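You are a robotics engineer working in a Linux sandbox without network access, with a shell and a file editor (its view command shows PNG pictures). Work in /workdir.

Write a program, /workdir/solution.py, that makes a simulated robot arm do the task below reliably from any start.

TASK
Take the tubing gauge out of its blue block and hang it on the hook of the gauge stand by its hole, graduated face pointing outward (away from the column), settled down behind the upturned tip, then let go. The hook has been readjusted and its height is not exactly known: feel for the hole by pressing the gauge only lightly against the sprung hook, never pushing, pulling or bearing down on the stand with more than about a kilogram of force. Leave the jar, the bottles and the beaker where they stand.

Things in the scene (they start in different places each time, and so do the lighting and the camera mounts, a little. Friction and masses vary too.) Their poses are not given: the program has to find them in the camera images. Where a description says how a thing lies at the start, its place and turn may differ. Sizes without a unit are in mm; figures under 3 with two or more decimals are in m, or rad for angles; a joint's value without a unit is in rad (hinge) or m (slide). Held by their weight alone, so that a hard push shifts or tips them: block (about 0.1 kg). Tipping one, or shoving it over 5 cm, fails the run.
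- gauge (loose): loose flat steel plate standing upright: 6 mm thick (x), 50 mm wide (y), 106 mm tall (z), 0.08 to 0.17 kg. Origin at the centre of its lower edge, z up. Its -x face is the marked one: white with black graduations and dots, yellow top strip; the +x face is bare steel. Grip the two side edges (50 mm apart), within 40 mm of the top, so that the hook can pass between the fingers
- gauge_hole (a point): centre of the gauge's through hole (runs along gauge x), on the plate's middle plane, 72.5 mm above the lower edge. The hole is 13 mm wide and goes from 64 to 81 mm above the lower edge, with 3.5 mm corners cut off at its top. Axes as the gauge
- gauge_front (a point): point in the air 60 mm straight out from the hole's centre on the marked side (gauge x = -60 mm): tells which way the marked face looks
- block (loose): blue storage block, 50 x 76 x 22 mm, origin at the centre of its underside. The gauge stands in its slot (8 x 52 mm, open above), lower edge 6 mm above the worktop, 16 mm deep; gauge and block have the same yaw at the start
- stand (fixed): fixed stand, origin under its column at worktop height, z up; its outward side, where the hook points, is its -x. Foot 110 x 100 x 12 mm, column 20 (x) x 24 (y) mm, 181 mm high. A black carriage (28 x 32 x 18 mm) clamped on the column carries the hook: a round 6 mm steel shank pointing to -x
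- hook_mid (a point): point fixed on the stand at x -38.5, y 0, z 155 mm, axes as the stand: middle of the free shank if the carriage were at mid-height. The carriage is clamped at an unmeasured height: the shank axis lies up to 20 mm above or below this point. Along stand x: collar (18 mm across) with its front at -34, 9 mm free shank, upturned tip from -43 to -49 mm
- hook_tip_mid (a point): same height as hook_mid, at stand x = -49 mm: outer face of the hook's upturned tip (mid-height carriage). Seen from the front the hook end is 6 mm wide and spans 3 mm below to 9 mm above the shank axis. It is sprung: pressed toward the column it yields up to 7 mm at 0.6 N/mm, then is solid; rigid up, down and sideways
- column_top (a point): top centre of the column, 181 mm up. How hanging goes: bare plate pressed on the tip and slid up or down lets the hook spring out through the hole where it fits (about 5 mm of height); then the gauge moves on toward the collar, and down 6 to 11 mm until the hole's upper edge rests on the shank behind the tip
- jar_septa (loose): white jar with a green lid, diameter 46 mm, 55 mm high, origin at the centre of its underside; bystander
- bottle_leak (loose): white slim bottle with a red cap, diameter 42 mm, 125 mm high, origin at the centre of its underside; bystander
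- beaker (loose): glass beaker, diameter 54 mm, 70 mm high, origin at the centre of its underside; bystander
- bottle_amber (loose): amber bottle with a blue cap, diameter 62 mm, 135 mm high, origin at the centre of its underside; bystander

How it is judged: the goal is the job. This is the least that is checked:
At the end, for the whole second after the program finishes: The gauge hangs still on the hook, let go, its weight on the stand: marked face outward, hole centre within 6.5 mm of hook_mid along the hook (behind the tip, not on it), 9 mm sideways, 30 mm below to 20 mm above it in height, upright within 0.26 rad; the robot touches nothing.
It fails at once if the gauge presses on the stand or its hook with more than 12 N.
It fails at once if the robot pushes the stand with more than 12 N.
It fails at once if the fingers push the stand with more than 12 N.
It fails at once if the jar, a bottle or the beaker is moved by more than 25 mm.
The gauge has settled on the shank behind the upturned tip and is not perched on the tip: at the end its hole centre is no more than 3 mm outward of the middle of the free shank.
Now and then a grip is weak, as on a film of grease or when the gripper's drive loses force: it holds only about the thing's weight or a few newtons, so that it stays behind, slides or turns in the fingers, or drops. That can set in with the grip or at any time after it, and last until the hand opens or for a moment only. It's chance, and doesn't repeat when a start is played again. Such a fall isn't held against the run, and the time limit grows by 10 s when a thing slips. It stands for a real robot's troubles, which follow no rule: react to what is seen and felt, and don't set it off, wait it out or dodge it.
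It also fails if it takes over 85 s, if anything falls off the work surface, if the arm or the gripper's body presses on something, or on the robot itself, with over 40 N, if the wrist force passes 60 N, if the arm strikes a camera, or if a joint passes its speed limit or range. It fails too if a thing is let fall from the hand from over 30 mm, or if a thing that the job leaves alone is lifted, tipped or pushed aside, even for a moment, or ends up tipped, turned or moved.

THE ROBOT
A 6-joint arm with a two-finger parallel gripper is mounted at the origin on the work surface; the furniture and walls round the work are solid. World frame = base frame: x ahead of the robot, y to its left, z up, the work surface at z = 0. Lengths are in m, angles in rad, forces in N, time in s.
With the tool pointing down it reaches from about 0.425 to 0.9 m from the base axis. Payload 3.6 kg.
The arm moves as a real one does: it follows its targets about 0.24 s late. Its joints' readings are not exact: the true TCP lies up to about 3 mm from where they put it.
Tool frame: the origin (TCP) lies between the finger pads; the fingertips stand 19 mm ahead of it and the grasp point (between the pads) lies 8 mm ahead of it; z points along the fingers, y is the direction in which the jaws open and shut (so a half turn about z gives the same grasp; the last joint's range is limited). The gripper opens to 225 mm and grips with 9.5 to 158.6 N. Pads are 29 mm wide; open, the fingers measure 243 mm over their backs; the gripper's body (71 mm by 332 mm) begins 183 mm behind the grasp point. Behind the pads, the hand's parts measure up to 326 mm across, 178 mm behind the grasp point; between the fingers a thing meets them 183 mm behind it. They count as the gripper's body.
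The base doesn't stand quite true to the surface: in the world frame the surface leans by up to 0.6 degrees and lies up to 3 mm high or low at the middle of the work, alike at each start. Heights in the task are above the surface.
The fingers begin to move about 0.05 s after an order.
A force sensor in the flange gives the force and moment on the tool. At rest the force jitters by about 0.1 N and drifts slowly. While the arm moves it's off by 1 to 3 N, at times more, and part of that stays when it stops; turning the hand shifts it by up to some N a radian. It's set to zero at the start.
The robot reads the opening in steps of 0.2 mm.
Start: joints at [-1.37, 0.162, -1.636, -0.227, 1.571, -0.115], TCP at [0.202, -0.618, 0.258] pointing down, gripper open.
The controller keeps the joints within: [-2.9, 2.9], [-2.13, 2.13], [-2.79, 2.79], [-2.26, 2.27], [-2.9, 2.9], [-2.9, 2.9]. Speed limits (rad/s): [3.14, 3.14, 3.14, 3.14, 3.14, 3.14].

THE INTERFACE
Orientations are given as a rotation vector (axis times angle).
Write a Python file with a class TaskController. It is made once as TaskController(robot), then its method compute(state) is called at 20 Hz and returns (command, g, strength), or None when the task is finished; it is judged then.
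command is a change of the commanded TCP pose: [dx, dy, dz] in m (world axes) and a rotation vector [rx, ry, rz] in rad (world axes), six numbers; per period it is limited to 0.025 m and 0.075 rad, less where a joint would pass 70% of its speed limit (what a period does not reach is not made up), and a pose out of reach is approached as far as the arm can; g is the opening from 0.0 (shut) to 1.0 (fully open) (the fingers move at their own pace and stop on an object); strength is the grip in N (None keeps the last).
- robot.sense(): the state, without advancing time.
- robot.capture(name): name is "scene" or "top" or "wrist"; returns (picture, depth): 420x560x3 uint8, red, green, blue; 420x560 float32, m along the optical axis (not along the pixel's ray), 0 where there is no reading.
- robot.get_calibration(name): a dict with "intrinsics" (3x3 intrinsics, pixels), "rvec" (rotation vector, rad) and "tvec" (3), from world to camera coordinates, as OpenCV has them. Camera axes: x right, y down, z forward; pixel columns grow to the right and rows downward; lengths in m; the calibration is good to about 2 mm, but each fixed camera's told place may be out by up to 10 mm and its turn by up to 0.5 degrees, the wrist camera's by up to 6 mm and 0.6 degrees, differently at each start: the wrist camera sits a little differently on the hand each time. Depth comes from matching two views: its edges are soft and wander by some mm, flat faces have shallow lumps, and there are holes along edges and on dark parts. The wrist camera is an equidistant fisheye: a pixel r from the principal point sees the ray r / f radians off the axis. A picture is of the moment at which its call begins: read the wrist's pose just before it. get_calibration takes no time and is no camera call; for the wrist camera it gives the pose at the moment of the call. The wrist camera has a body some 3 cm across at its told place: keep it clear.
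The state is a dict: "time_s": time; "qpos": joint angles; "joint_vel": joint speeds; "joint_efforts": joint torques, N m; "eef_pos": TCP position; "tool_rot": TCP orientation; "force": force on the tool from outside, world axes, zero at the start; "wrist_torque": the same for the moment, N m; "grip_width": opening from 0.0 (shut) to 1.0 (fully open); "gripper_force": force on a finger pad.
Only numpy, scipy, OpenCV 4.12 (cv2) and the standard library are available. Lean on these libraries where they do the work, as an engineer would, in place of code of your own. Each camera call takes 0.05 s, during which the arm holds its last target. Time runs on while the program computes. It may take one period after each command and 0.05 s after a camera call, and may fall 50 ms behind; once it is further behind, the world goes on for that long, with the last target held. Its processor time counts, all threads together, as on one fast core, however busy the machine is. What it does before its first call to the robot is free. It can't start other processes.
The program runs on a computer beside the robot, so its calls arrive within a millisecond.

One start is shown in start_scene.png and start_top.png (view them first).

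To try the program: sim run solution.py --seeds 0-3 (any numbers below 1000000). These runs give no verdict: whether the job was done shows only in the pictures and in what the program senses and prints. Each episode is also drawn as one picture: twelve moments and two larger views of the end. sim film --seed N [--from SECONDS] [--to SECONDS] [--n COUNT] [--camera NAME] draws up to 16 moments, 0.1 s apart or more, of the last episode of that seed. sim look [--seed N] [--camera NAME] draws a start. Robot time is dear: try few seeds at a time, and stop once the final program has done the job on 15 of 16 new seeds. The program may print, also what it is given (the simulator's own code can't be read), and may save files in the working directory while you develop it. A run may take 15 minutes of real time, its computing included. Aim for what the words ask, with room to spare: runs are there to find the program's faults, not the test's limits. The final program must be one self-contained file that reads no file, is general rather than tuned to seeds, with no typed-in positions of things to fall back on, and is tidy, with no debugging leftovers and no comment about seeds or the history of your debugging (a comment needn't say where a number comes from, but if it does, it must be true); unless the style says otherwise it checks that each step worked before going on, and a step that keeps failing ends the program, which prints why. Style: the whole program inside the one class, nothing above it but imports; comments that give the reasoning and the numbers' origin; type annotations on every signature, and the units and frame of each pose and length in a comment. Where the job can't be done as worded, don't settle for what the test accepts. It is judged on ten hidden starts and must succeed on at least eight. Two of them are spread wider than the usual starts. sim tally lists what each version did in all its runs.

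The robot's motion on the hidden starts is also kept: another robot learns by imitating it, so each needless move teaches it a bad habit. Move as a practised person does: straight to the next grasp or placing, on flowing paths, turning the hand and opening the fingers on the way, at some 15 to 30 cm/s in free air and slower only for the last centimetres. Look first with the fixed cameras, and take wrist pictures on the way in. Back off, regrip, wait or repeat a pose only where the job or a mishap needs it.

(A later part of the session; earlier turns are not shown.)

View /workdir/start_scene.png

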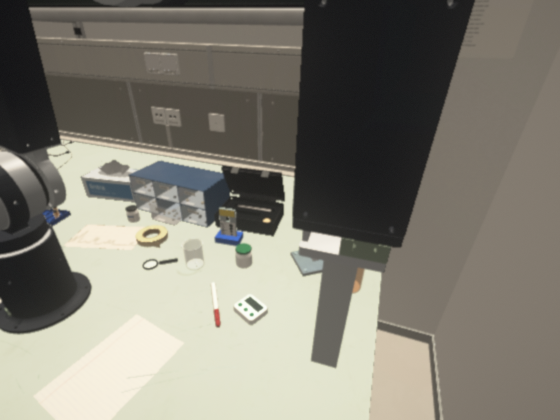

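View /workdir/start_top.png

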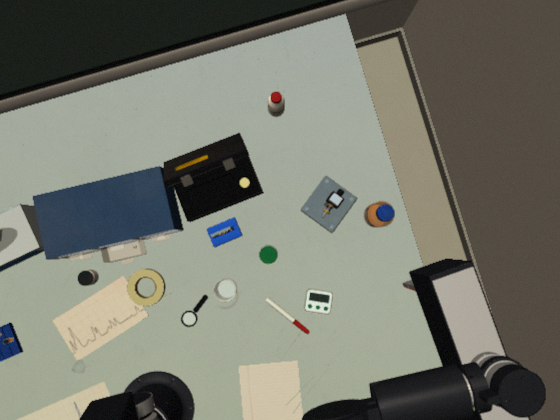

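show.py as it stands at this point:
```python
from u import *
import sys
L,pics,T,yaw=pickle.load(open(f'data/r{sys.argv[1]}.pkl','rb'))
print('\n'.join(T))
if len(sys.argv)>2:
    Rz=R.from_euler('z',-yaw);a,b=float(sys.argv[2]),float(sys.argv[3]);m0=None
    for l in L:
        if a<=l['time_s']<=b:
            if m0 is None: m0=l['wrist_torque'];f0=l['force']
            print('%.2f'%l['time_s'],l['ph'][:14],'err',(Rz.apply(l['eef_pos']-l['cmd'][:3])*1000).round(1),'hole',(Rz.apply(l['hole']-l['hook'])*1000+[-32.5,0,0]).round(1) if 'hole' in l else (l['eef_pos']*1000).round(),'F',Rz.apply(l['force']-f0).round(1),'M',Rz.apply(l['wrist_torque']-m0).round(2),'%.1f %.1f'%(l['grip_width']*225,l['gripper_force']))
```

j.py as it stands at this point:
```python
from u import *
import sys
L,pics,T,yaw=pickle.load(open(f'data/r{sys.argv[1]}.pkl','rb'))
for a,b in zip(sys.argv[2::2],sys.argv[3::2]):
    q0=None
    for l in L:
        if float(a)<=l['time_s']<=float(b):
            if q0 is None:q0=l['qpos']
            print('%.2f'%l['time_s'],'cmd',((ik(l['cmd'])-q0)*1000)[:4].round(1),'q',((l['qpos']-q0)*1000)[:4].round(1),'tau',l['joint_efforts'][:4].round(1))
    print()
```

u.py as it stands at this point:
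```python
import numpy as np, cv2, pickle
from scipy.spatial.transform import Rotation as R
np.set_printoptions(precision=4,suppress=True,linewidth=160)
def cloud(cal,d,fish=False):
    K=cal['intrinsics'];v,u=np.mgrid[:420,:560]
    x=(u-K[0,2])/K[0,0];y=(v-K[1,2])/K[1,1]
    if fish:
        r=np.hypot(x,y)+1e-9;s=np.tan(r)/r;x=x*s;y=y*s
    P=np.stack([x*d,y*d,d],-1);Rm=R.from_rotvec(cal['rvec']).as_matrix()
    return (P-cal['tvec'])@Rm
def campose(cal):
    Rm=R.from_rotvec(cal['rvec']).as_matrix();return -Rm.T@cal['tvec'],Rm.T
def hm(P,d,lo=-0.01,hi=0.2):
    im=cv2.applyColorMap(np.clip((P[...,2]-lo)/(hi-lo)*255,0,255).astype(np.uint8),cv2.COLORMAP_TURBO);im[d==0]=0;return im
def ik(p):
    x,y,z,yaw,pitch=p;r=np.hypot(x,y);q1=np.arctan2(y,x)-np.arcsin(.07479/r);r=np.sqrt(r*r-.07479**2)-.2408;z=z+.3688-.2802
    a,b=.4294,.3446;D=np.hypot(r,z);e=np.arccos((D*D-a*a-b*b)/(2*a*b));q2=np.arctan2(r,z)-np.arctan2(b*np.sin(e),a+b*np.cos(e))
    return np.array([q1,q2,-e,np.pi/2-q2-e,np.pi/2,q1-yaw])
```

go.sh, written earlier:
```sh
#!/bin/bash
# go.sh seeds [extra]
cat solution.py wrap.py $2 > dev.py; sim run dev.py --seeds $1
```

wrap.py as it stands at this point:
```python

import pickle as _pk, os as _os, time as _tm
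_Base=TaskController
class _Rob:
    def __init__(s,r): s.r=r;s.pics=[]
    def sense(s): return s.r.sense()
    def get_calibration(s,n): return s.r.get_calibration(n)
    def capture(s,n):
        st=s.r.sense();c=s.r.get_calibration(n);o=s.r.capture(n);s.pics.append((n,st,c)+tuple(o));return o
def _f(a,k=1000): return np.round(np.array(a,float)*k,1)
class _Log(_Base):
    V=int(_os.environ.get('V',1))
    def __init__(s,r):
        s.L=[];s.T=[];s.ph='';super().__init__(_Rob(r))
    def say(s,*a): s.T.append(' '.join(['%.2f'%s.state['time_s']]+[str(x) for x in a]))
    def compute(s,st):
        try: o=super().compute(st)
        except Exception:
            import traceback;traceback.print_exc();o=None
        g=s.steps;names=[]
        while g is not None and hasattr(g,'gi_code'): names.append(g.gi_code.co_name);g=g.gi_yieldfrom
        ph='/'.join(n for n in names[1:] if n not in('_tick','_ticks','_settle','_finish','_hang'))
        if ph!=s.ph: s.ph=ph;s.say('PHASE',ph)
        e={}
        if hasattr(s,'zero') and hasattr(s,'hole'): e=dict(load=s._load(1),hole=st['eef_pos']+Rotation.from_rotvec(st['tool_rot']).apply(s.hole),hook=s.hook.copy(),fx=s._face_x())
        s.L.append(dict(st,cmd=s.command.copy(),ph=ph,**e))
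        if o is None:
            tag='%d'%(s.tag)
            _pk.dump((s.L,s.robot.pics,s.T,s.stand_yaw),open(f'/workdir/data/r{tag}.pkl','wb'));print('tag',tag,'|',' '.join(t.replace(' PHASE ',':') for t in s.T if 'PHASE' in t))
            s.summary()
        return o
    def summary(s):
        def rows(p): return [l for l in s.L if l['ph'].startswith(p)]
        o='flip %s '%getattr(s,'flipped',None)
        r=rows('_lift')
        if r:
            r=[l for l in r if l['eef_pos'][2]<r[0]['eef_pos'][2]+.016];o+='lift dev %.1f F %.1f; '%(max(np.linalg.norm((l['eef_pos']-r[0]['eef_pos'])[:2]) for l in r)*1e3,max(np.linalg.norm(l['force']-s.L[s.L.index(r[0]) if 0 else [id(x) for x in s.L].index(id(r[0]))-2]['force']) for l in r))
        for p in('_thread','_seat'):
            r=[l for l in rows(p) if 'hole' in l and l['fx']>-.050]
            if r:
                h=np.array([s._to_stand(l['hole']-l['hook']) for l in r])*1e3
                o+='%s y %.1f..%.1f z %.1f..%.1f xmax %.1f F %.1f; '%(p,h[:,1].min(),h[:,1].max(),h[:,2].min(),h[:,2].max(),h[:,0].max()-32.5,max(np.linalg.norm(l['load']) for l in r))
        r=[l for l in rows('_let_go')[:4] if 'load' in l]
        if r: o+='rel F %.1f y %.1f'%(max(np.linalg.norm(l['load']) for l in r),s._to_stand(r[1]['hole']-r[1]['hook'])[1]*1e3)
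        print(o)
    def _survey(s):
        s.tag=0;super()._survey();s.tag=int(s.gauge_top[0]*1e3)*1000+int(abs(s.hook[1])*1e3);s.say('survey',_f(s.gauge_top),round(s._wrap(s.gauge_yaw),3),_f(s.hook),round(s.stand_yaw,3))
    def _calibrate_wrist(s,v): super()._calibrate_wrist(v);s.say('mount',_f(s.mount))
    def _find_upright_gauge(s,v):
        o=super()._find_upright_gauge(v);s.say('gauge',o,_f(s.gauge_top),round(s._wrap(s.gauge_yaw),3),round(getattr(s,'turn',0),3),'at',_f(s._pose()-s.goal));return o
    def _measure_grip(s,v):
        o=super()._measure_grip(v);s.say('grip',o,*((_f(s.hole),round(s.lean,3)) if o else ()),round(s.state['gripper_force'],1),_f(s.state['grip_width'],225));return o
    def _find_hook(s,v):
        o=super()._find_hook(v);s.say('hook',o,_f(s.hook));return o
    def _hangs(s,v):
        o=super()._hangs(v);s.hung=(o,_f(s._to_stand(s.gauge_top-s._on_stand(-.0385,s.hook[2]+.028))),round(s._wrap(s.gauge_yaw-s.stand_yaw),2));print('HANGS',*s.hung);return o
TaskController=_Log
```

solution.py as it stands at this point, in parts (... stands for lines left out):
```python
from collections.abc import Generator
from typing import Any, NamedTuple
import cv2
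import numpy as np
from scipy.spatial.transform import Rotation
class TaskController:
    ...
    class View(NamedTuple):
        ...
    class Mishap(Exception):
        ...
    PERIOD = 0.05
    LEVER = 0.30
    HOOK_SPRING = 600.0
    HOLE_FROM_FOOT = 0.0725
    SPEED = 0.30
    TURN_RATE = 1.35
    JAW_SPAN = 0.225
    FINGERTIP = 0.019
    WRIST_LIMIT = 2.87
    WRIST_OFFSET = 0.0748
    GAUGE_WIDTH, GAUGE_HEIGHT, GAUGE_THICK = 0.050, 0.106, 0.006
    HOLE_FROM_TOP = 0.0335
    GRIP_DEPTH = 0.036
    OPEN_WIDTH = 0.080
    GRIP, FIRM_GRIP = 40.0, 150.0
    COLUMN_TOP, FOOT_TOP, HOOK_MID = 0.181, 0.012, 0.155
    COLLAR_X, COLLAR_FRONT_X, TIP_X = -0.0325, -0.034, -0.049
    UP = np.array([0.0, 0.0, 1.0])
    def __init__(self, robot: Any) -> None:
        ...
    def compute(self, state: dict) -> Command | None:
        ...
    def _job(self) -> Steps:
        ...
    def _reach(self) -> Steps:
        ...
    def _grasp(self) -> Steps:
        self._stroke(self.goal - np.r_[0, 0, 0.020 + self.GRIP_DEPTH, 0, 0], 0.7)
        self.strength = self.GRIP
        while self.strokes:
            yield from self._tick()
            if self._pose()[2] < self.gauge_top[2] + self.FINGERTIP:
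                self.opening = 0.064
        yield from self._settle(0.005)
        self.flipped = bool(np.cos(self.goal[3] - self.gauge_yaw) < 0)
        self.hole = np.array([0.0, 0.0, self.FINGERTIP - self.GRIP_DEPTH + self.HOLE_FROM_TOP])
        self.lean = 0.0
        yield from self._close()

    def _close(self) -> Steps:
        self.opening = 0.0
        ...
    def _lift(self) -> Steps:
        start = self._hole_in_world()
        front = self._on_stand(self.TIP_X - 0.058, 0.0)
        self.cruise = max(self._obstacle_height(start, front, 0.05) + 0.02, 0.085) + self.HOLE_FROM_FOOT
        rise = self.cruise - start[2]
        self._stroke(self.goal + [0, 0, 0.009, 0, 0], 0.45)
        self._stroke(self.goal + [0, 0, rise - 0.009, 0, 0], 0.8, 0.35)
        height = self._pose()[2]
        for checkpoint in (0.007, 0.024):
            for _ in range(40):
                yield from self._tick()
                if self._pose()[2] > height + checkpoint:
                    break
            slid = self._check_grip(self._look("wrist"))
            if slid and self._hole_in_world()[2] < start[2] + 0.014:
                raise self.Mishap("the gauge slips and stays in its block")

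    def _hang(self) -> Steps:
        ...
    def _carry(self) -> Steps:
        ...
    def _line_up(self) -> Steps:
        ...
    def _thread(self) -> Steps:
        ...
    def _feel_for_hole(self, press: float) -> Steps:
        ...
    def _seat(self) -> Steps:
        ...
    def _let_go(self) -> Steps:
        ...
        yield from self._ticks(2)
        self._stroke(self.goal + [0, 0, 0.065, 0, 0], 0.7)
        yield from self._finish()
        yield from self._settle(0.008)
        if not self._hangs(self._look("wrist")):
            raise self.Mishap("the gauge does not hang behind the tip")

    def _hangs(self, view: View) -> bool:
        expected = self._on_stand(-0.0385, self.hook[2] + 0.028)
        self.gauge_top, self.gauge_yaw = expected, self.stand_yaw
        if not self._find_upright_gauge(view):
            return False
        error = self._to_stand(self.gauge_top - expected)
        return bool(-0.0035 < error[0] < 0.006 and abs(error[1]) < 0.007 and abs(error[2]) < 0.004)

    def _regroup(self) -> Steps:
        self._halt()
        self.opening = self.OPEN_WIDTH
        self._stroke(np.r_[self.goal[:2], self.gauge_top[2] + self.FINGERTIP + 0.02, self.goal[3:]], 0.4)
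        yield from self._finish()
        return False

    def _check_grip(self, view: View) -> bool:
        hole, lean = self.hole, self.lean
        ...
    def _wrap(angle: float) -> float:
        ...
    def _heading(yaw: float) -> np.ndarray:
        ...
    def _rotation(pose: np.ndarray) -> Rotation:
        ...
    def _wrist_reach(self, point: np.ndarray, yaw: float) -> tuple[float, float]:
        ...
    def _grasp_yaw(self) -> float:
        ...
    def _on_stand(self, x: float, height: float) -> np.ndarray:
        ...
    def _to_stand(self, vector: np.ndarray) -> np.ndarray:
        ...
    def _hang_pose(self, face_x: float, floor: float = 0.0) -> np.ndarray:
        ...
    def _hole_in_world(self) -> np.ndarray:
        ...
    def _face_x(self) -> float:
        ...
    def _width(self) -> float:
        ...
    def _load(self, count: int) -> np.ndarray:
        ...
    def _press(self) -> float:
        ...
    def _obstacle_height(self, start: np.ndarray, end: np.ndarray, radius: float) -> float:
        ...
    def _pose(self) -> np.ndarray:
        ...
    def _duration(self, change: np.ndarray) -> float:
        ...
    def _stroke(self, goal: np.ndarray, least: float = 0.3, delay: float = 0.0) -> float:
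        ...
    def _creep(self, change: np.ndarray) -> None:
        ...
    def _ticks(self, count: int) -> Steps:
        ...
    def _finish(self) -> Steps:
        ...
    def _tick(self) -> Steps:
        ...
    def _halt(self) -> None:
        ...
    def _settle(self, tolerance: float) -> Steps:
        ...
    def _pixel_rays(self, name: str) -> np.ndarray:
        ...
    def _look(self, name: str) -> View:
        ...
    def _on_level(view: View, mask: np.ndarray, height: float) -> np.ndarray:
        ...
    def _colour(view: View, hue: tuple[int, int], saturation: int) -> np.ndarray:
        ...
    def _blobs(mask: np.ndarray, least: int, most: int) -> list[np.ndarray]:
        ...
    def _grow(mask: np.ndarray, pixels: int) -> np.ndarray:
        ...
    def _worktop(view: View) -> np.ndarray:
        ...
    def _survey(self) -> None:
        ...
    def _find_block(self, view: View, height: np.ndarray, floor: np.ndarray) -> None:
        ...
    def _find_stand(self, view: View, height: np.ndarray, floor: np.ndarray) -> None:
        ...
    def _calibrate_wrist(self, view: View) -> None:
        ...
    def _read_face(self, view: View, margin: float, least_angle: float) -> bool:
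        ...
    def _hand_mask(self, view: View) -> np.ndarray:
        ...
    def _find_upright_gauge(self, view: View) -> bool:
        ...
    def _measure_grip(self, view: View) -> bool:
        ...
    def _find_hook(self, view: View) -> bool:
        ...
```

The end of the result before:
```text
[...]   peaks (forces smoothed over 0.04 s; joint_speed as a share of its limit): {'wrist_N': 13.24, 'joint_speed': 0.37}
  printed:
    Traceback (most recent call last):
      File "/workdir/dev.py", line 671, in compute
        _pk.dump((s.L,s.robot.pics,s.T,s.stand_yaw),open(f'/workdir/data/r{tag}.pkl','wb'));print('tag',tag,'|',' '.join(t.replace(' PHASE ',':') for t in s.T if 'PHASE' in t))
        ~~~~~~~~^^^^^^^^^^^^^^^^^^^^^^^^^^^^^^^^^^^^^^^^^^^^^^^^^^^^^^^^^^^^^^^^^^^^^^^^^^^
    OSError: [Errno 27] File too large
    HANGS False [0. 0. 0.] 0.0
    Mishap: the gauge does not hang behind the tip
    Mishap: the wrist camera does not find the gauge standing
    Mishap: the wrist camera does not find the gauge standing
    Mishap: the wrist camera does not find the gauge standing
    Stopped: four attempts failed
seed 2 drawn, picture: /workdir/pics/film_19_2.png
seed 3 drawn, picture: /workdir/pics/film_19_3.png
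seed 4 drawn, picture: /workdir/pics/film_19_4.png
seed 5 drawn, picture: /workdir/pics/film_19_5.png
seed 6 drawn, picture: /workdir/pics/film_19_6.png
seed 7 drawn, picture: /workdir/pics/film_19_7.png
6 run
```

```bash
cd /workdir; rm data/r403* data/r36* data/r35* 2>/dev/null; ls -la data; python3 show.py 439459 3.5 5.0;  python3 j.py 439459 3.6 4.8; cat > v6.py <<'E'
from u import *
import sys
L,pics,T,yaw=pickle.load(open(f'data/r{sys.argv[1]}.pkl','rb'));r=[]
for t in sys.argv[2:]:
    n,st,cal,im,d=min([p for p in pics if p[0]=='wrist'],key=lambda p:abs(p[1]['time_s']-float(t)));sl=np.s_[150:330,215:395]
    r.append(np.vstack([np.clip(im[sl][...,::-1]*1.4,0,255).astype(np.uint8),hm(cloud(cal,d,True),d,.05,.21)[sl]]))
cv2.imwrite('a.png',cv2.resize(np.hstack(r),None,fx=3,fy=3,interpolation=cv2.INTER_NEAREST))
E
python3 v6.py 439459 4.5 7.6 11.8
```

View /workdir/a.png

```text
total 342304
drwxr-xr-x 2 agent agent     4096 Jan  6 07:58 .
drwxr-xr-x 4 agent agent     4096 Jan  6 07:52 ..
-rw-r--r-- 1 agent agent  4940992 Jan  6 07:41 d0.pkl
-rw-r--r-- 1 agent agent  4940992 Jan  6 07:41 d1.pkl
-rw-r--r-- 1 agent agent  4940992 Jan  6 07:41 d2.pkl
-rw-r--r-- 1 agent agent  4940992 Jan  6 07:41 d3.pkl
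-rw-r--r-- 1 agent agent  4940992 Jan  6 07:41 d4.pkl
-rw-r--r-- 1 agent agent  4940992 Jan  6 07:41 d5.pkl
-rw-r--r-- 1 agent agent  4940992 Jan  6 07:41 d6.pkl
-rw-r--r-- 1 agent agent  4940992 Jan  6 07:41 d7.pkl
-rw-r--r-- 1 agent agent 34738213 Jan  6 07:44 e4159.pkl
-rw-r--r-- 1 agent agent 34738213 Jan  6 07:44 e4391.pkl
-rw-r--r-- 1 agent agent 34738213 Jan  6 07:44 e4454.pkl
-rw-r--r-- 1 agent agent 56202976 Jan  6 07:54 r414399.pkl
-rw-r--r-- 1 agent agent 26491145 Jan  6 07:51 r415338.pkl
-rw-r--r-- 1 agent agent 62804528 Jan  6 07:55 r439459.pkl
-rw-r--r-- 1 agent agent 26495811 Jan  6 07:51 r445416.pkl
-rw-r--r-- 1 agent agent 34729649 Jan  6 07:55 r447467.pkl
0.00 survey [ 439.2 -212.7  112. ] -2.383 [ 506.6 -459.9  155. ] -0.63
0.00 mount [-3.9  0.6  0. ]
0.00 PHASE _reach
1.75 gauge False [ 439.2 -212.7  112. ] -2.383 0 at [ -86.3 -157.   109.1  428.4    4.6]
2.00 gauge True [ 430.2 -213.8  107.6] -2.383 0.037 at [ -57.7 -101.6   99.8  281.7   -0. ]
2.25 gauge True [ 430.8 -213.8  107.9] -2.383 0.056 at [-2.480e+01 -5.870e+01  8.820e+01  1.648e+02  1.000e-01]
2.50 gauge True [ 430.4 -213.8  108.1] -2.383 0.011 at [ -9.9 -27.6  67.3  75.9  -0.5]
2.75 gauge True [ 431.  -213.7  108.3] -2.383 -0.006 at [-1.8 -8.6 41.7 21.6 -1.2]
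2.75 PHASE _grasp
3.75 PHASE _grasp/_close
3.95 PHASE _lift
4.65 grip True [-0.7  0.  17.8] -0.0 40.0 49.5
4.80 grip True [-0.8  0.  17.7] 0.006 40.0 49.5
4.80 PHASE _carry
5.05 grip True [-0.7  0.  17.9] 0.003 40.0 49.5
5.05 hook False [ 506.6 -459.9  155. ]
5.30 grip True [-0.9  0.  17.7] -0.004 40.0 49.5
5.30 hook False [ 506.6 -459.9  155. ]
5.55 grip True [-0.7  0.  17.9] 0.002 40.0 49.5
5.55 hook False [ 506.6 -459.9  155. ]
5.80 grip True [-0.8  0.  17.7] 0.004 40.0 49.5
5.80 hook True [ 502.3 -461.1  150.3]
6.05 grip True [-1.   0.  17.6] 0.002 40.0 49.5
6.05 hook True [ 502.2 -460.8  150.4]
6.30 grip True [-0.8  0.  17.8] -0.001 40.0 49.5
6.30 hook True [ 501.9 -460.9  150.3]
6.55 grip True [-0.8  0.  17.7] 0.006 40.0 49.5
6.55 hook True [ 500.9 -461.5  150.4]
6.70 PHASE _line_up
6.85 grip True [-0.9  0.  17.8] 0.003 40.0 49.5
6.85 hook True [ 500.5 -461.2  150.1]
7.05 grip True [-0.9  0.  17.9] 0.002 40.0 49.5
7.05 hook True [ 500.4 -461.2  150.3]
7.25 grip True [-0.9  0.  17.7] -0.003 40.0 49.5
7.25 hook True [ 500.1 -461.5  150.1]
7.45 grip True [-0.7  0.  17.8] 0.007 40.0 49.5
7.45 hook True [ 500.  -461.2  150.2]
7.65 grip True [-0.7  0.  17.7] 0.004 40.0 49.5
7.65 hook True [ 499.9 -461.4  150.5]
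7.65 PHASE _thread
9.45 PHASE _seat
10.85 PHASE _let_go
11.80 gauge False [ 495.1 -457.8  178.5] -0.63 -0.006 at [ 0.  -0.3 -7.9 -0.  -0.6]
11.80 PHASE _regroup
12.25 PHASE _reach
12.45 gauge False [ 495.1 -457.8  178.5] -0.63 -0.006 at [ 2.7 -2.4  6.  -0.   5.9]
12.70 gauge False [ 495.1 -457.8  178.5] 2.511 -0.006 at [ 1.1 -0.6  1.9 -0.   2.4]
12.95 gauge False [ 495.1 -457.8  178.5] 2.511 -0.006 at [ 0.5  0.   0.6 -0.   1. ]
13.20 gauge False [ 495.1 -457.8  178.5] 2.511 -0.006 at [ 0.4  0.1  0.4 -0.   0.8]
13.45 gauge False [ 495.1 -457.8  178.5] 2.511 -0.006 at [ 0.4  0.2  0.3 -0.   0.7]
13.45 PHASE _regroup
13.90 PHASE _reach
14.10 gauge False [ 495.1 -457.8  178.5] 2.511 -0.006 at [ 0.4  0.1  0.3 -0.   0.7]
14.35 gauge False [ 495.1 -457.8  178.5] 2.511 -0.006 at [ 0.4  0.1  0.3 -0.   0.7]
14.60 gauge False [ 495.1 -457.8  178.5] 2.511 -0.006 at [ 0.  -0.3  0.3 -0.9  0.7]
14.85 gauge False [ 495.1 -457.8  178.5] 2.511 -0.006 at [-0.  -0.3  0.3 -1.   0.7]
15.10 gauge False [ 495.1 -457.8  178.5] 2.511 -0.006 at [-0.  -0.3  0.3 -1.   0.7]
15.10 PHASE _regroup
15.55 PHASE _reach
15.75 gauge False [ 495.1 -457.8  178.5] 2.511 -0.006 at [-0.  -0.3  0.3 -1.   0.7]
16.00 gauge False [ 495.1 -457.8  178.5] 2.511 -0.006 at [-0.  -0.3  0.3 -1.   0.7]
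16.25 gauge False [ 495.1 -457.8  178.5] 2.511 -0.006 at [-0.  -0.3  0.3 -1.   0.7]
16.50 gauge False [ 495.1 -457.8  178.5] 2.511 -0.006 at [-0.  -0.3  0.3 -1.   0.7]
16.75 gauge False [ 495.1 -457.8  178.5] 2.511 -0.006 at [-0.  -0.3  0.3 -1.   0.7]
16.75 PHASE 
3.50 _grasp err [ 1.7 -0.2 19. ] hole [ 432. -215.  110.] F [0. 0. 0.] M [0. 0. 0.] 71.6 0.0
3.55 _grasp err [ 1.6 -0.2 14.7] hole [ 432. -215.  106.] F [-0.   1.1 -0.9] M [ 0.   -0.07  0.01] 66.8 0.0
3.60 _grasp err [ 1.5 -0.1 11.3] hole [ 432. -215.  103.] F [ 0.3  0.6 -0.1] M [ 0.01 -0.06 -0.01] 64.9 0.0
3.65 _grasp err [ 1.3 -0.1  8.5] hole [ 432. -215.  100.] F [-0.   0.3 -1.1] M [ 0.02 -0.11  0.  ] 64.3 0.0
3.70 _grasp err [ 1.1 -0.   6.4] hole [ 432. -214.   98.] F [-0.   0.5 -0.5] M [ 0.01 -0.08  0.01] 64.1 0.0
3.75 _grasp/_close err [ 1.  -0.   4.7] hole [ 432. -214.   96.] F [-1.1  0.4  0. ] M [ 0.02 -0.08  0.02] 64.1 0.0
3.80 _grasp/_close err [0.8 0.  3.6] hole [ 432. -214.   95.] F [-0.5  1.   0.6] M [ 0.01 -0.07  0.01] 63.9 0.0
3.85 _grasp/_close err [0.7 0.1 2.7] hole [ 432. -214.   94.] F [-1.   0.8  1.3] M [-0.01  0.    0.01] 61.1 0.0
3.90 _grasp/_close err [0.6 0.1 2.1] hole [ 432. -214.   93.] F [-0.6  0.6  0.9] M [ 0.01  0.   -0.01] 55.6 0.0
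3.95 _lift err [0.5 0.1 1.3] hole [ 432. -214.   93.] F [-3.1  0.9  5.3] M [ 0.1   0.78 -0.02] 49.7 35.2
4.00 _lift err [0.8 0.2 0.5] hole [ 432. -214.   93.] F [-1.4  1.3  6.3] M [0.08 0.54 0.  ] 49.5 40.0
4.05 _lift err [ 1.   0.2 -0.7] hole [ 432. -214.   93.] F [-1.   0.8  7.1] M [0.08 0.63 0.01] 49.5 40.0
4.10 _lift err [ 1.   0.2 -2.1] hole [ 432. -214.   93.] F [-1.   0.8  6.8] M [ 0.07  0.6  -0.  ] 49.5 40.0
4.15 _lift err [ 1.   0.2 -3.6] hole [ 432. -214.   93.] F [-1.2  1.   6.9] M [0.04 0.58 0.02] 49.5 40.0
4.20 _lift err [ 1.   0.2 -5. ] hole [ 432. -214.   93.] F [-1.2  0.7  6.9] M [0.04 0.59 0.01] 49.5 40.0
4.25 _lift err [ 1.   0.2 -6.2] hole [ 432. -214.   93.] F [-1.2  0.8  6.6] M [0.04 0.57 0.01] 49.5 40.0
4.30 _lift err [ 0.8  0.2 -7.9] hole [ 432. -214.   93.] F [ 4.9  0.1 13.9] M [-0.18 -1.39 -0.  ] 49.5 40.0
4.35 _lift err [  0.    0.2 -10.5] hole [ 431. -214.   93.] F [ 3.6  1.1 14.6] M [-0.08 -1.42 -0.02] 49.5 40.0
4.40 _lift err [ -1.1   0.2 -14. ] hole [ 430. -213.   93.] F [2.8 1.6 6.6] M [-0.02 -1.1  -0.01] 49.5 40.0
4.45 _lift err [ -2.4   0.1 -18.5] hole [ 429. -212.   93.] F [0.6 2.  0.5] M [ 0.01 -0.46 -0.01] 49.5 40.0
4.50 _lift err [ -3.7   0.1 -23.3] hole [ 428. -211.   94.] F [-2.   1.5 -3.1] M [ 0.01 -0.07 -0.  ] 49.5 40.0
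4.55 _lift err [ -3.9   0.1 -27.2] hole [ 428. -211.   96.] F [-0.7  1.  -2.7] M [ 0.01 -0.04  0.01] 49.5 40.0
4.60 _lift err [ -3.2   0.1 -30.1] hole [ 428. -212.  100.] F [ 0.3  0.8 -2.6] M [ 0.01 -0.12  0.01] 49.5 40.0
4.65 _lift err [ -2.4  -0.1 -32.3] hole [ 429. -212.  104.] F [ 0.6 -0.1 -1.7] M [ 0.01 -0.14  0.02] 49.5 40.0
4.75 _lift err [ -1.2  -0.2 -29.4] hole [ 430. -213.  114.] F [-0.   1.  -1.1] M [ 0.01 -0.17  0.  ] 49.5 40.0
4.80 _carry err [ -1.2   0.2 -31.5] hole [ 430. -213.  118.] F [ 0.1  1.4 -1.9] M [ 0.   -0.15 -0.01] 49.5 40.0
4.90 _carry err [ -1.9   1.  -28.7] hole [ 430. -213.  127.] F [-0.1  0.4 -1.4] M [ 0.02 -0.11  0.01] 49.5 40.0
4.95 _carry err [ -3.    2.5 -29.8] hole [ 430. -213.  131.] F [-0.3  0.7 -2.1] M [-0.   -0.13  0.  ] 49.5 40.0
5.00 _carry err [ -4.7   4.4 -30.1] hole [ 430. -213.  136.] F [-1.   0.9 -3.8] M [ 0.02 -0.11 -0.01] 49.5 40.0
3.60 cmd [  0.3  25.3 -19.3 -40.9] q [0. 0. 0. 0.] tau [ 13.3  -6.5  18.  -18.2]
3.65 cmd [  0.3  25.3 -19.3 -40.9] q [  0.1   6.3  -4.9 -10.8] tau [ 13.3  -6.8  17.8 -18.1]
3.70 cmd [  0.3  25.3 -19.3 -40.9] q [  0.2  11.1  -8.6 -18.8] tau [ 13.3  -6.8  17.6 -18.1]
3.75 cmd [  0.3  25.3 -19.3 -40.9] q [  0.3  14.7 -11.2 -24.4] tau [ 13.2  -6.5  17.3 -18. ]
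3.80 cmd [  0.3  25.3 -19.3 -40.9] q [  0.4  17.3 -13.1 -28.5] tau [ 13.2  -6.3  17.1 -18. ]
3.85 cmd [  0.3  25.3 -19.3 -40.9] q [  0.5  19.3 -14.4 -31.3] tau [ 13.2  -6.1  17.  -18. ]
3.90 cmd [  0.3  25.3 -19.3 -40.9] q [  0.5  20.6 -15.2 -33.2] tau [ 13.2  -5.9  16.9 -17.9]
3.95 cmd [  0.3  24.6 -18.8 -39.6] q [  0.6  21.6 -15.8 -34.5] tau [ 13.3  -5.6  16.5 -17.8]
4.00 cmd [  0.3  22.6 -17.3 -36.1] q [  0.6  22.1 -16.  -35.8] tau [ 13.   -3.4  14.9 -17. ]
4.05 cmd [  0.3  19.6 -15.1 -31. ] q [  0.7  22.4 -16.  -36.5] tau [ 13.   -3.2  14.6 -16.8]
4.10 cmd [  0.3  16.2 -12.6 -25.1] q [  0.7  22.5 -16.  -36.6] tau [ 13.   -6.3  15.8 -16.1]
4.15 cmd [  0.3  12.6  -9.9 -18.8] q [  0.7  22.5 -16.  -36.6] tau [ 13.  -15.3  18.6 -13.5]
4.20 cmd [  0.3   9.2  -7.3 -12.8] q [  0.7  22.5 -16.  -36.6] tau [ 13.  -28.5  23.   -9.2]
4.25 cmd [ 0.3  6.4 -5.1 -7.8] q [  0.7  22.5 -16.  -36.6] tau [ 13.  -44.7  28.7  -3.5]
4.30 cmd [ 0.3  2.6 -2.1 -1. ] q [  0.7  22.3 -15.9 -35.8] tau [ 13.  -54.8  35.3   0.4]
4.35 cmd [ 0.3 -3.4  2.7  9.8] q [  0.7  20.8 -15.9 -33. ] tau [ 13.  -52.1  41.1   0.7]
4.40 cmd [  0.3 -11.4   9.3  24.4] q [  0.7  18.8 -15.2 -27.7] tau [ 13.  -56.   44.1  -1.5]
4.45 cmd [  0.3 -21.6  18.   43.3] q [  0.7  16.3 -14.1 -21. ] tau [ 13.  -59.9  48.5  -3.3]
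4.50 cmd [  0.3 -33.2  28.4  65.4] q [  0.7  12.8 -11.9 -12.1] tau [ 13.  -64.3  53.2  -4.6]
4.55 cmd [  0.3 -45.7  40.3  89.7] q [ 0.7  7.3 -7.3 -1.2] tau [ 13.  -63.9  53.1  -4.4]
4.60 cmd [  0.3 -58.5  53.2 115.5] q [ 0.7  0.  -0.7 11.5] tau [ 13.  -63.1  52.6  -3.8]
4.65 cmd [  0.3 -71.1  66.8 141.7] q [ 0.7 -8.8  7.4 26.5] tau [ 12.9 -61.7  52.3  -3.6]
4.75 cmd [  0.3 -83.1  80.6 167.5] q [  0.7 -28.   25.   60.8] tau [ 12.9 -57.4  51.2  -3.8]
4.80 cmd [ -0.3 -93.7  94.7 192.2] q [  0.7 -36.8  33.3  77.4] tau [ 12.9 -59.6  53.   -3.5]
```

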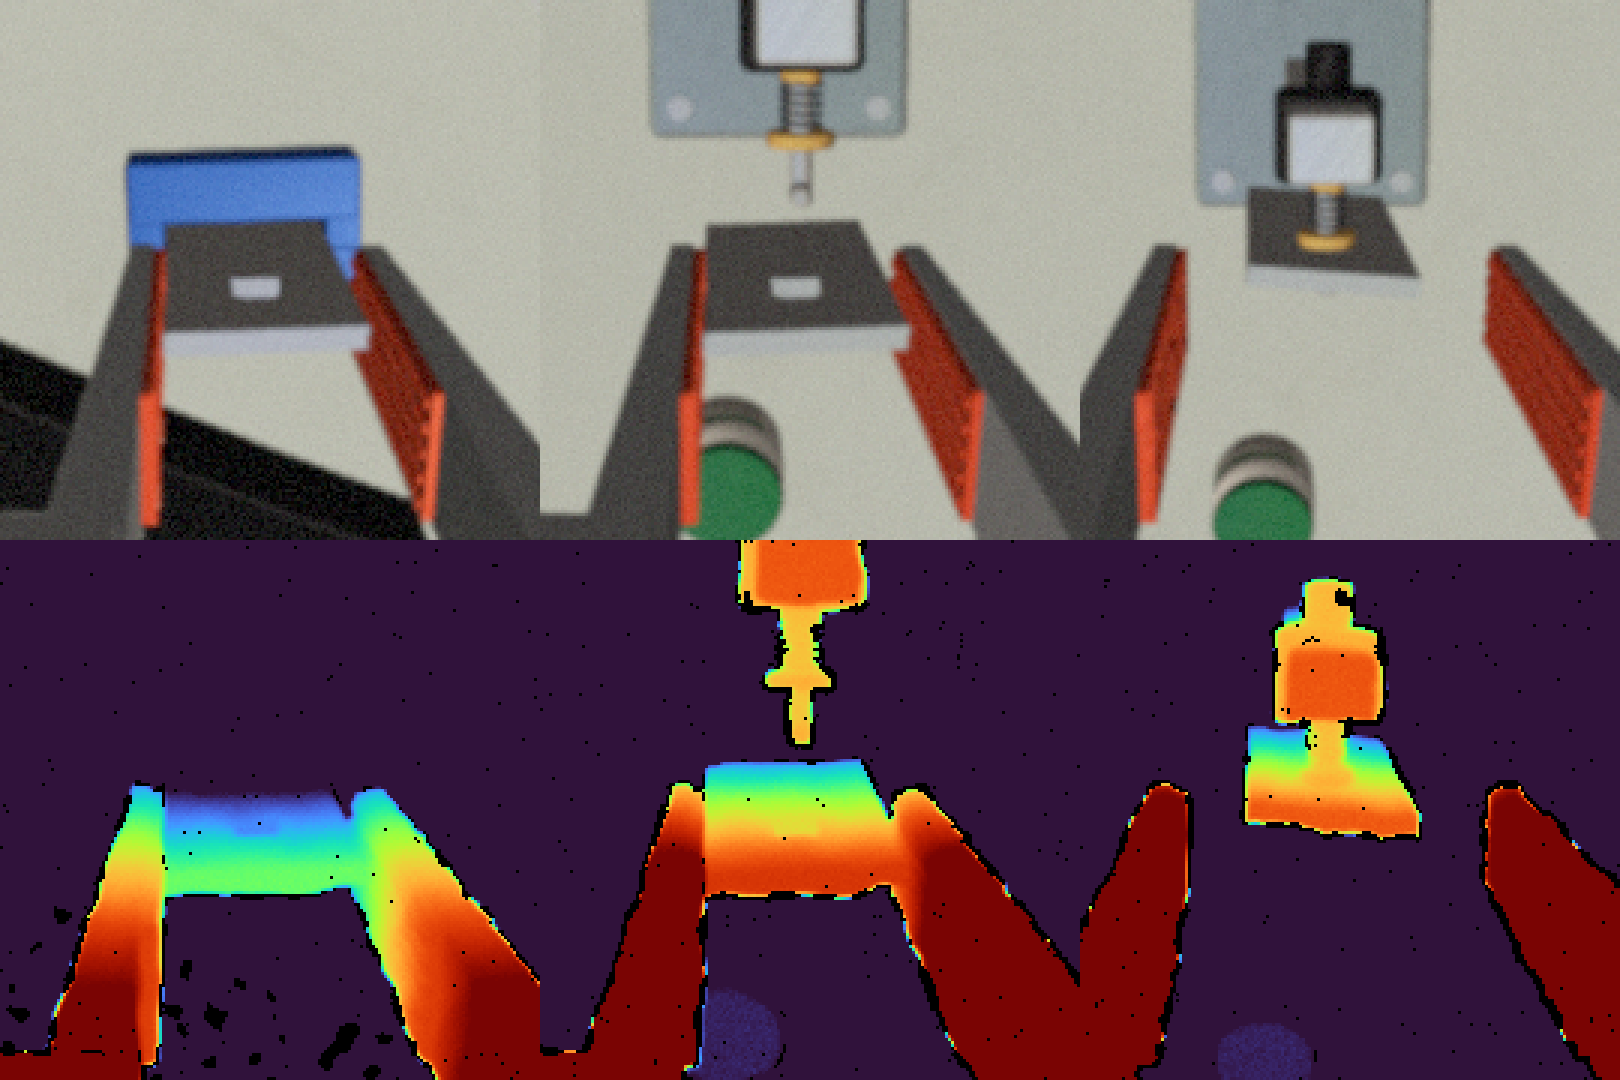

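```bash
cd /workdir; rm data/r*; python3 - <<'E'
s=open('solution.py').read()
a=s.index("    def _hangs(");b=s.index("    def _regroup")
s=s[:a]+'''    def _hangs(self, view: View) -> bool:
        points = self._to_stand(view.world[view.valid & ~self._hand_mask(view)] - self.hook)
        x, y, z = points.T + [[self.COLLAR_X], [0.0], [0.0]]
        beside = (np.abs(np.abs(y) - 0.016) < 0.005) & (np.abs(x + 0.04) < 0.018) & (z > 0.0) & (z < 0.04)
        if min(np.count_nonzero(beside & (y > 0)), np.count_nonzero(beside & (y < 0))) < 30:
            return False
        top = np.percentile(z[beside], 90)
        middle = np.median(x[beside & (z > top - 0.003)])
        self.dbg = (middle, top)
        return bool(middle > -0.0415 and abs(top - 0.028) < 0.004)

'''+s[b:]
s=s.replace('''        self.lean = 0.0
        yield from self._close()
''','''        self.lean = 0.0
        outward = self.goal[:2] / np.linalg.norm(self.goal[:2])
        self._stroke(self.goal + np.r_[0.0035 * outward, 0.009, 0, 0], 0.55)
        yield from self._close()
''')
s=s.replace('''        self._stroke(self.goal + [0, 0, 0.009, 0, 0], 0.45)
        self._stroke(self.goal + [0, 0, rise - 0.009, 0, 0], 0.8, 0.35)
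''','''        self._stroke(self.goal + [0, 0, rise - 0.009, 0, 0], 0.8, 0.15)
''')
s=s.replace("yield from self._settle(0.005)\n        self.flipped","yield from self._settle(0.004)\n        self.flipped")
open('solution.py','w').write(s)
w=open('wrap.py').read()
w=w.replace("s.pics.append((n,st,c)+tuple(o))","s.pics.append((n,st,c,o[0],o[1].astype(np.float16)))").replace("s.robot.pics,s.T","s.robot.pics[:50],s.T")
a=w.index("s.hung=");b=w.index("return o",a)
w=w[:a]+"print('HANGS',o,_f(getattr(s,'dbg',0)));"+w[b:]
w=w.replace("print('tag',tag,'|',' '.join(t.replace(' PHASE ',':') for t in s.T if 'PHASE' in t))","print('tag',tag,'|',' '.join(t.replace(' PHASE ',':') for t in s.T if 'PHASE' in t) if s.odd else '','gyaw',s.g0)")
w=w.replace("s.L=[];","s.L=[];s.odd=0;").replace("s.say('survey'","s.g0=round(s._wrap(s.gauge_yaw),2);s.say('survey'")
w=w.replace("if ph!=s.ph:","s.odd|=s.strength>50 or 'regroup' in ph or 'feel' in ph\n        if ph!=s.ph:")
open('wrap.py','w').write(w)
E
./go.sh 8-15 | grep -v -e drawn -e printed
```

```text
seed 8: ran (11.8 s)
  peaks (forces smoothed over 0.04 s; joint_speed as a share of its limit): {'wrist_N': 7.83, 'joint_speed': 0.36}
    HANGS True [-37.4  28.7]
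    tag 423355 |  gyaw -0.91
    flip False lift dev 1.6 F 8.7; _thread y -1.4..-0.2 z 3.0..4.0 xmax -40.5 F 1.6; _seat y -1.6..0.4 z -5.1..3.0 xmax -34.7 F 2.2; rel F 4.9 y -0.5
seed 9: ran (11.85 s)
  peaks (forces smoothed over 0.04 s; joint_speed as a share of its limit): {'wrist_N': 6.84, 'joint_speed': 0.21}
    HANGS True [-37.2  28.6]
    tag 411431 |  gyaw 0.37
    flip False lift dev 1.7 F 7.0; _thread y -0.3..-0.0 z 3.0..3.0 xmax -40.5 F 1.2; _seat y -1.6..0.3 z -5.3..3.0 xmax -34.7 F 2.5; rel F 4.0 y -0.5
seed 10: ran (11.75 s)
  peaks (forces smoothed over 0.04 s; joint_speed as a share of its limit): {'wrist_N': 8.04, 'joint_speed': 0.41}
    HANGS True [-37.3  28.8]
    tag 338360 |  gyaw 0.47
    flip False lift dev 2.0 F 9.7; _thread y -0.2..0.1 z 3.0..3.0 xmax -40.5 F 1.2; _seat y -0.5..-0.1 z -4.9..3.0 xmax -34.2 F 2.3; rel F 4.6 y -0.3
seed 11: ran (12.15 s)
  peaks (forces smoothed over 0.04 s; joint_speed as a share of its limit): {'wrist_N': 7.03, 'joint_speed': 0.46}
    HANGS True [-38.8  28. ]
    tag 380442 |  gyaw -1.68
    flip False lift dev 1.8 F 7.8; _thread y -1.0..-0.2 z 3.0..3.8 xmax -40.4 F 1.4; _seat y -0.8..0.2 z -5.5..3.0 xmax -34.3 F 2.7; rel F 4.6 y -0.3
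seed 12: ran (12.75 s)
  peaks (forces smoothed over 0.04 s; joint_speed as a share of its limit): {'wrist_N': 5.84, 'joint_speed': 0.37}
    HANGS True [-37.5  28.8]
    tag 349319 |  gyaw -2.24
    flip False lift dev 1.6 F 6.2; _thread y -0.7..-0.2 z 3.0..3.4 xmax -40.5 F 1.1; _seat y -0.5..-0.1 z -5.2..3.0 xmax -33.9 F 1.8; rel F 2.6 y -0.2
seed 13: ran (13.1 s)
  peaks (forces smoothed over 0.04 s; joint_speed as a share of its limit): {'wrist_N': 5.68, 'joint_speed': 0.39}
    HANGS True [-37.   28.3]
    tag 432387 |  gyaw -2.11
    flip False lift dev 1.4 F 7.7; _thread y -1.0..-0.3 z 3.0..4.1 xmax -40.5 F 1.5; _seat y -0.8..0.0 z -5.6..3.0 xmax -34.3 F 2.7; rel F 3.6 y -0.3
seed 14: ran (11.55 s)
  peaks (forces smoothed over 0.04 s; joint_speed as a share of its limit): {'wrist_N': 6.89, 'joint_speed': 0.27}
    HANGS True [-36.5  28.8]
    tag 359401 |  gyaw 0.44
    flip False lift dev 1.8 F 7.7; _thread y -0.2..-0.2 z 3.0..3.0 xmax -40.5 F 1.4; _seat y -1.8..0.5 z -5.0..3.0 xmax -35.0 F 2.1; rel F 4.6 y -0.5
seed 15: ran (11.65 s)
  peaks (forces smoothed over 0.04 s; joint_speed as a share of its limit): {'wrist_N': 6.19, 'joint_speed': 0.24}
    HANGS True [-39.3  29. ]
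    tag 415435 |  gyaw -1.19
    flip False lift dev 1.4 F 9.5; _thread y -1.7..-0.2 z 3.0..3.0 xmax -40.5 F 1.6; _seat y -0.5..-0.1 z -5.0..3.0 xmax -34.3 F 2.5; rel F 4.4 y -0.3
8 run
```

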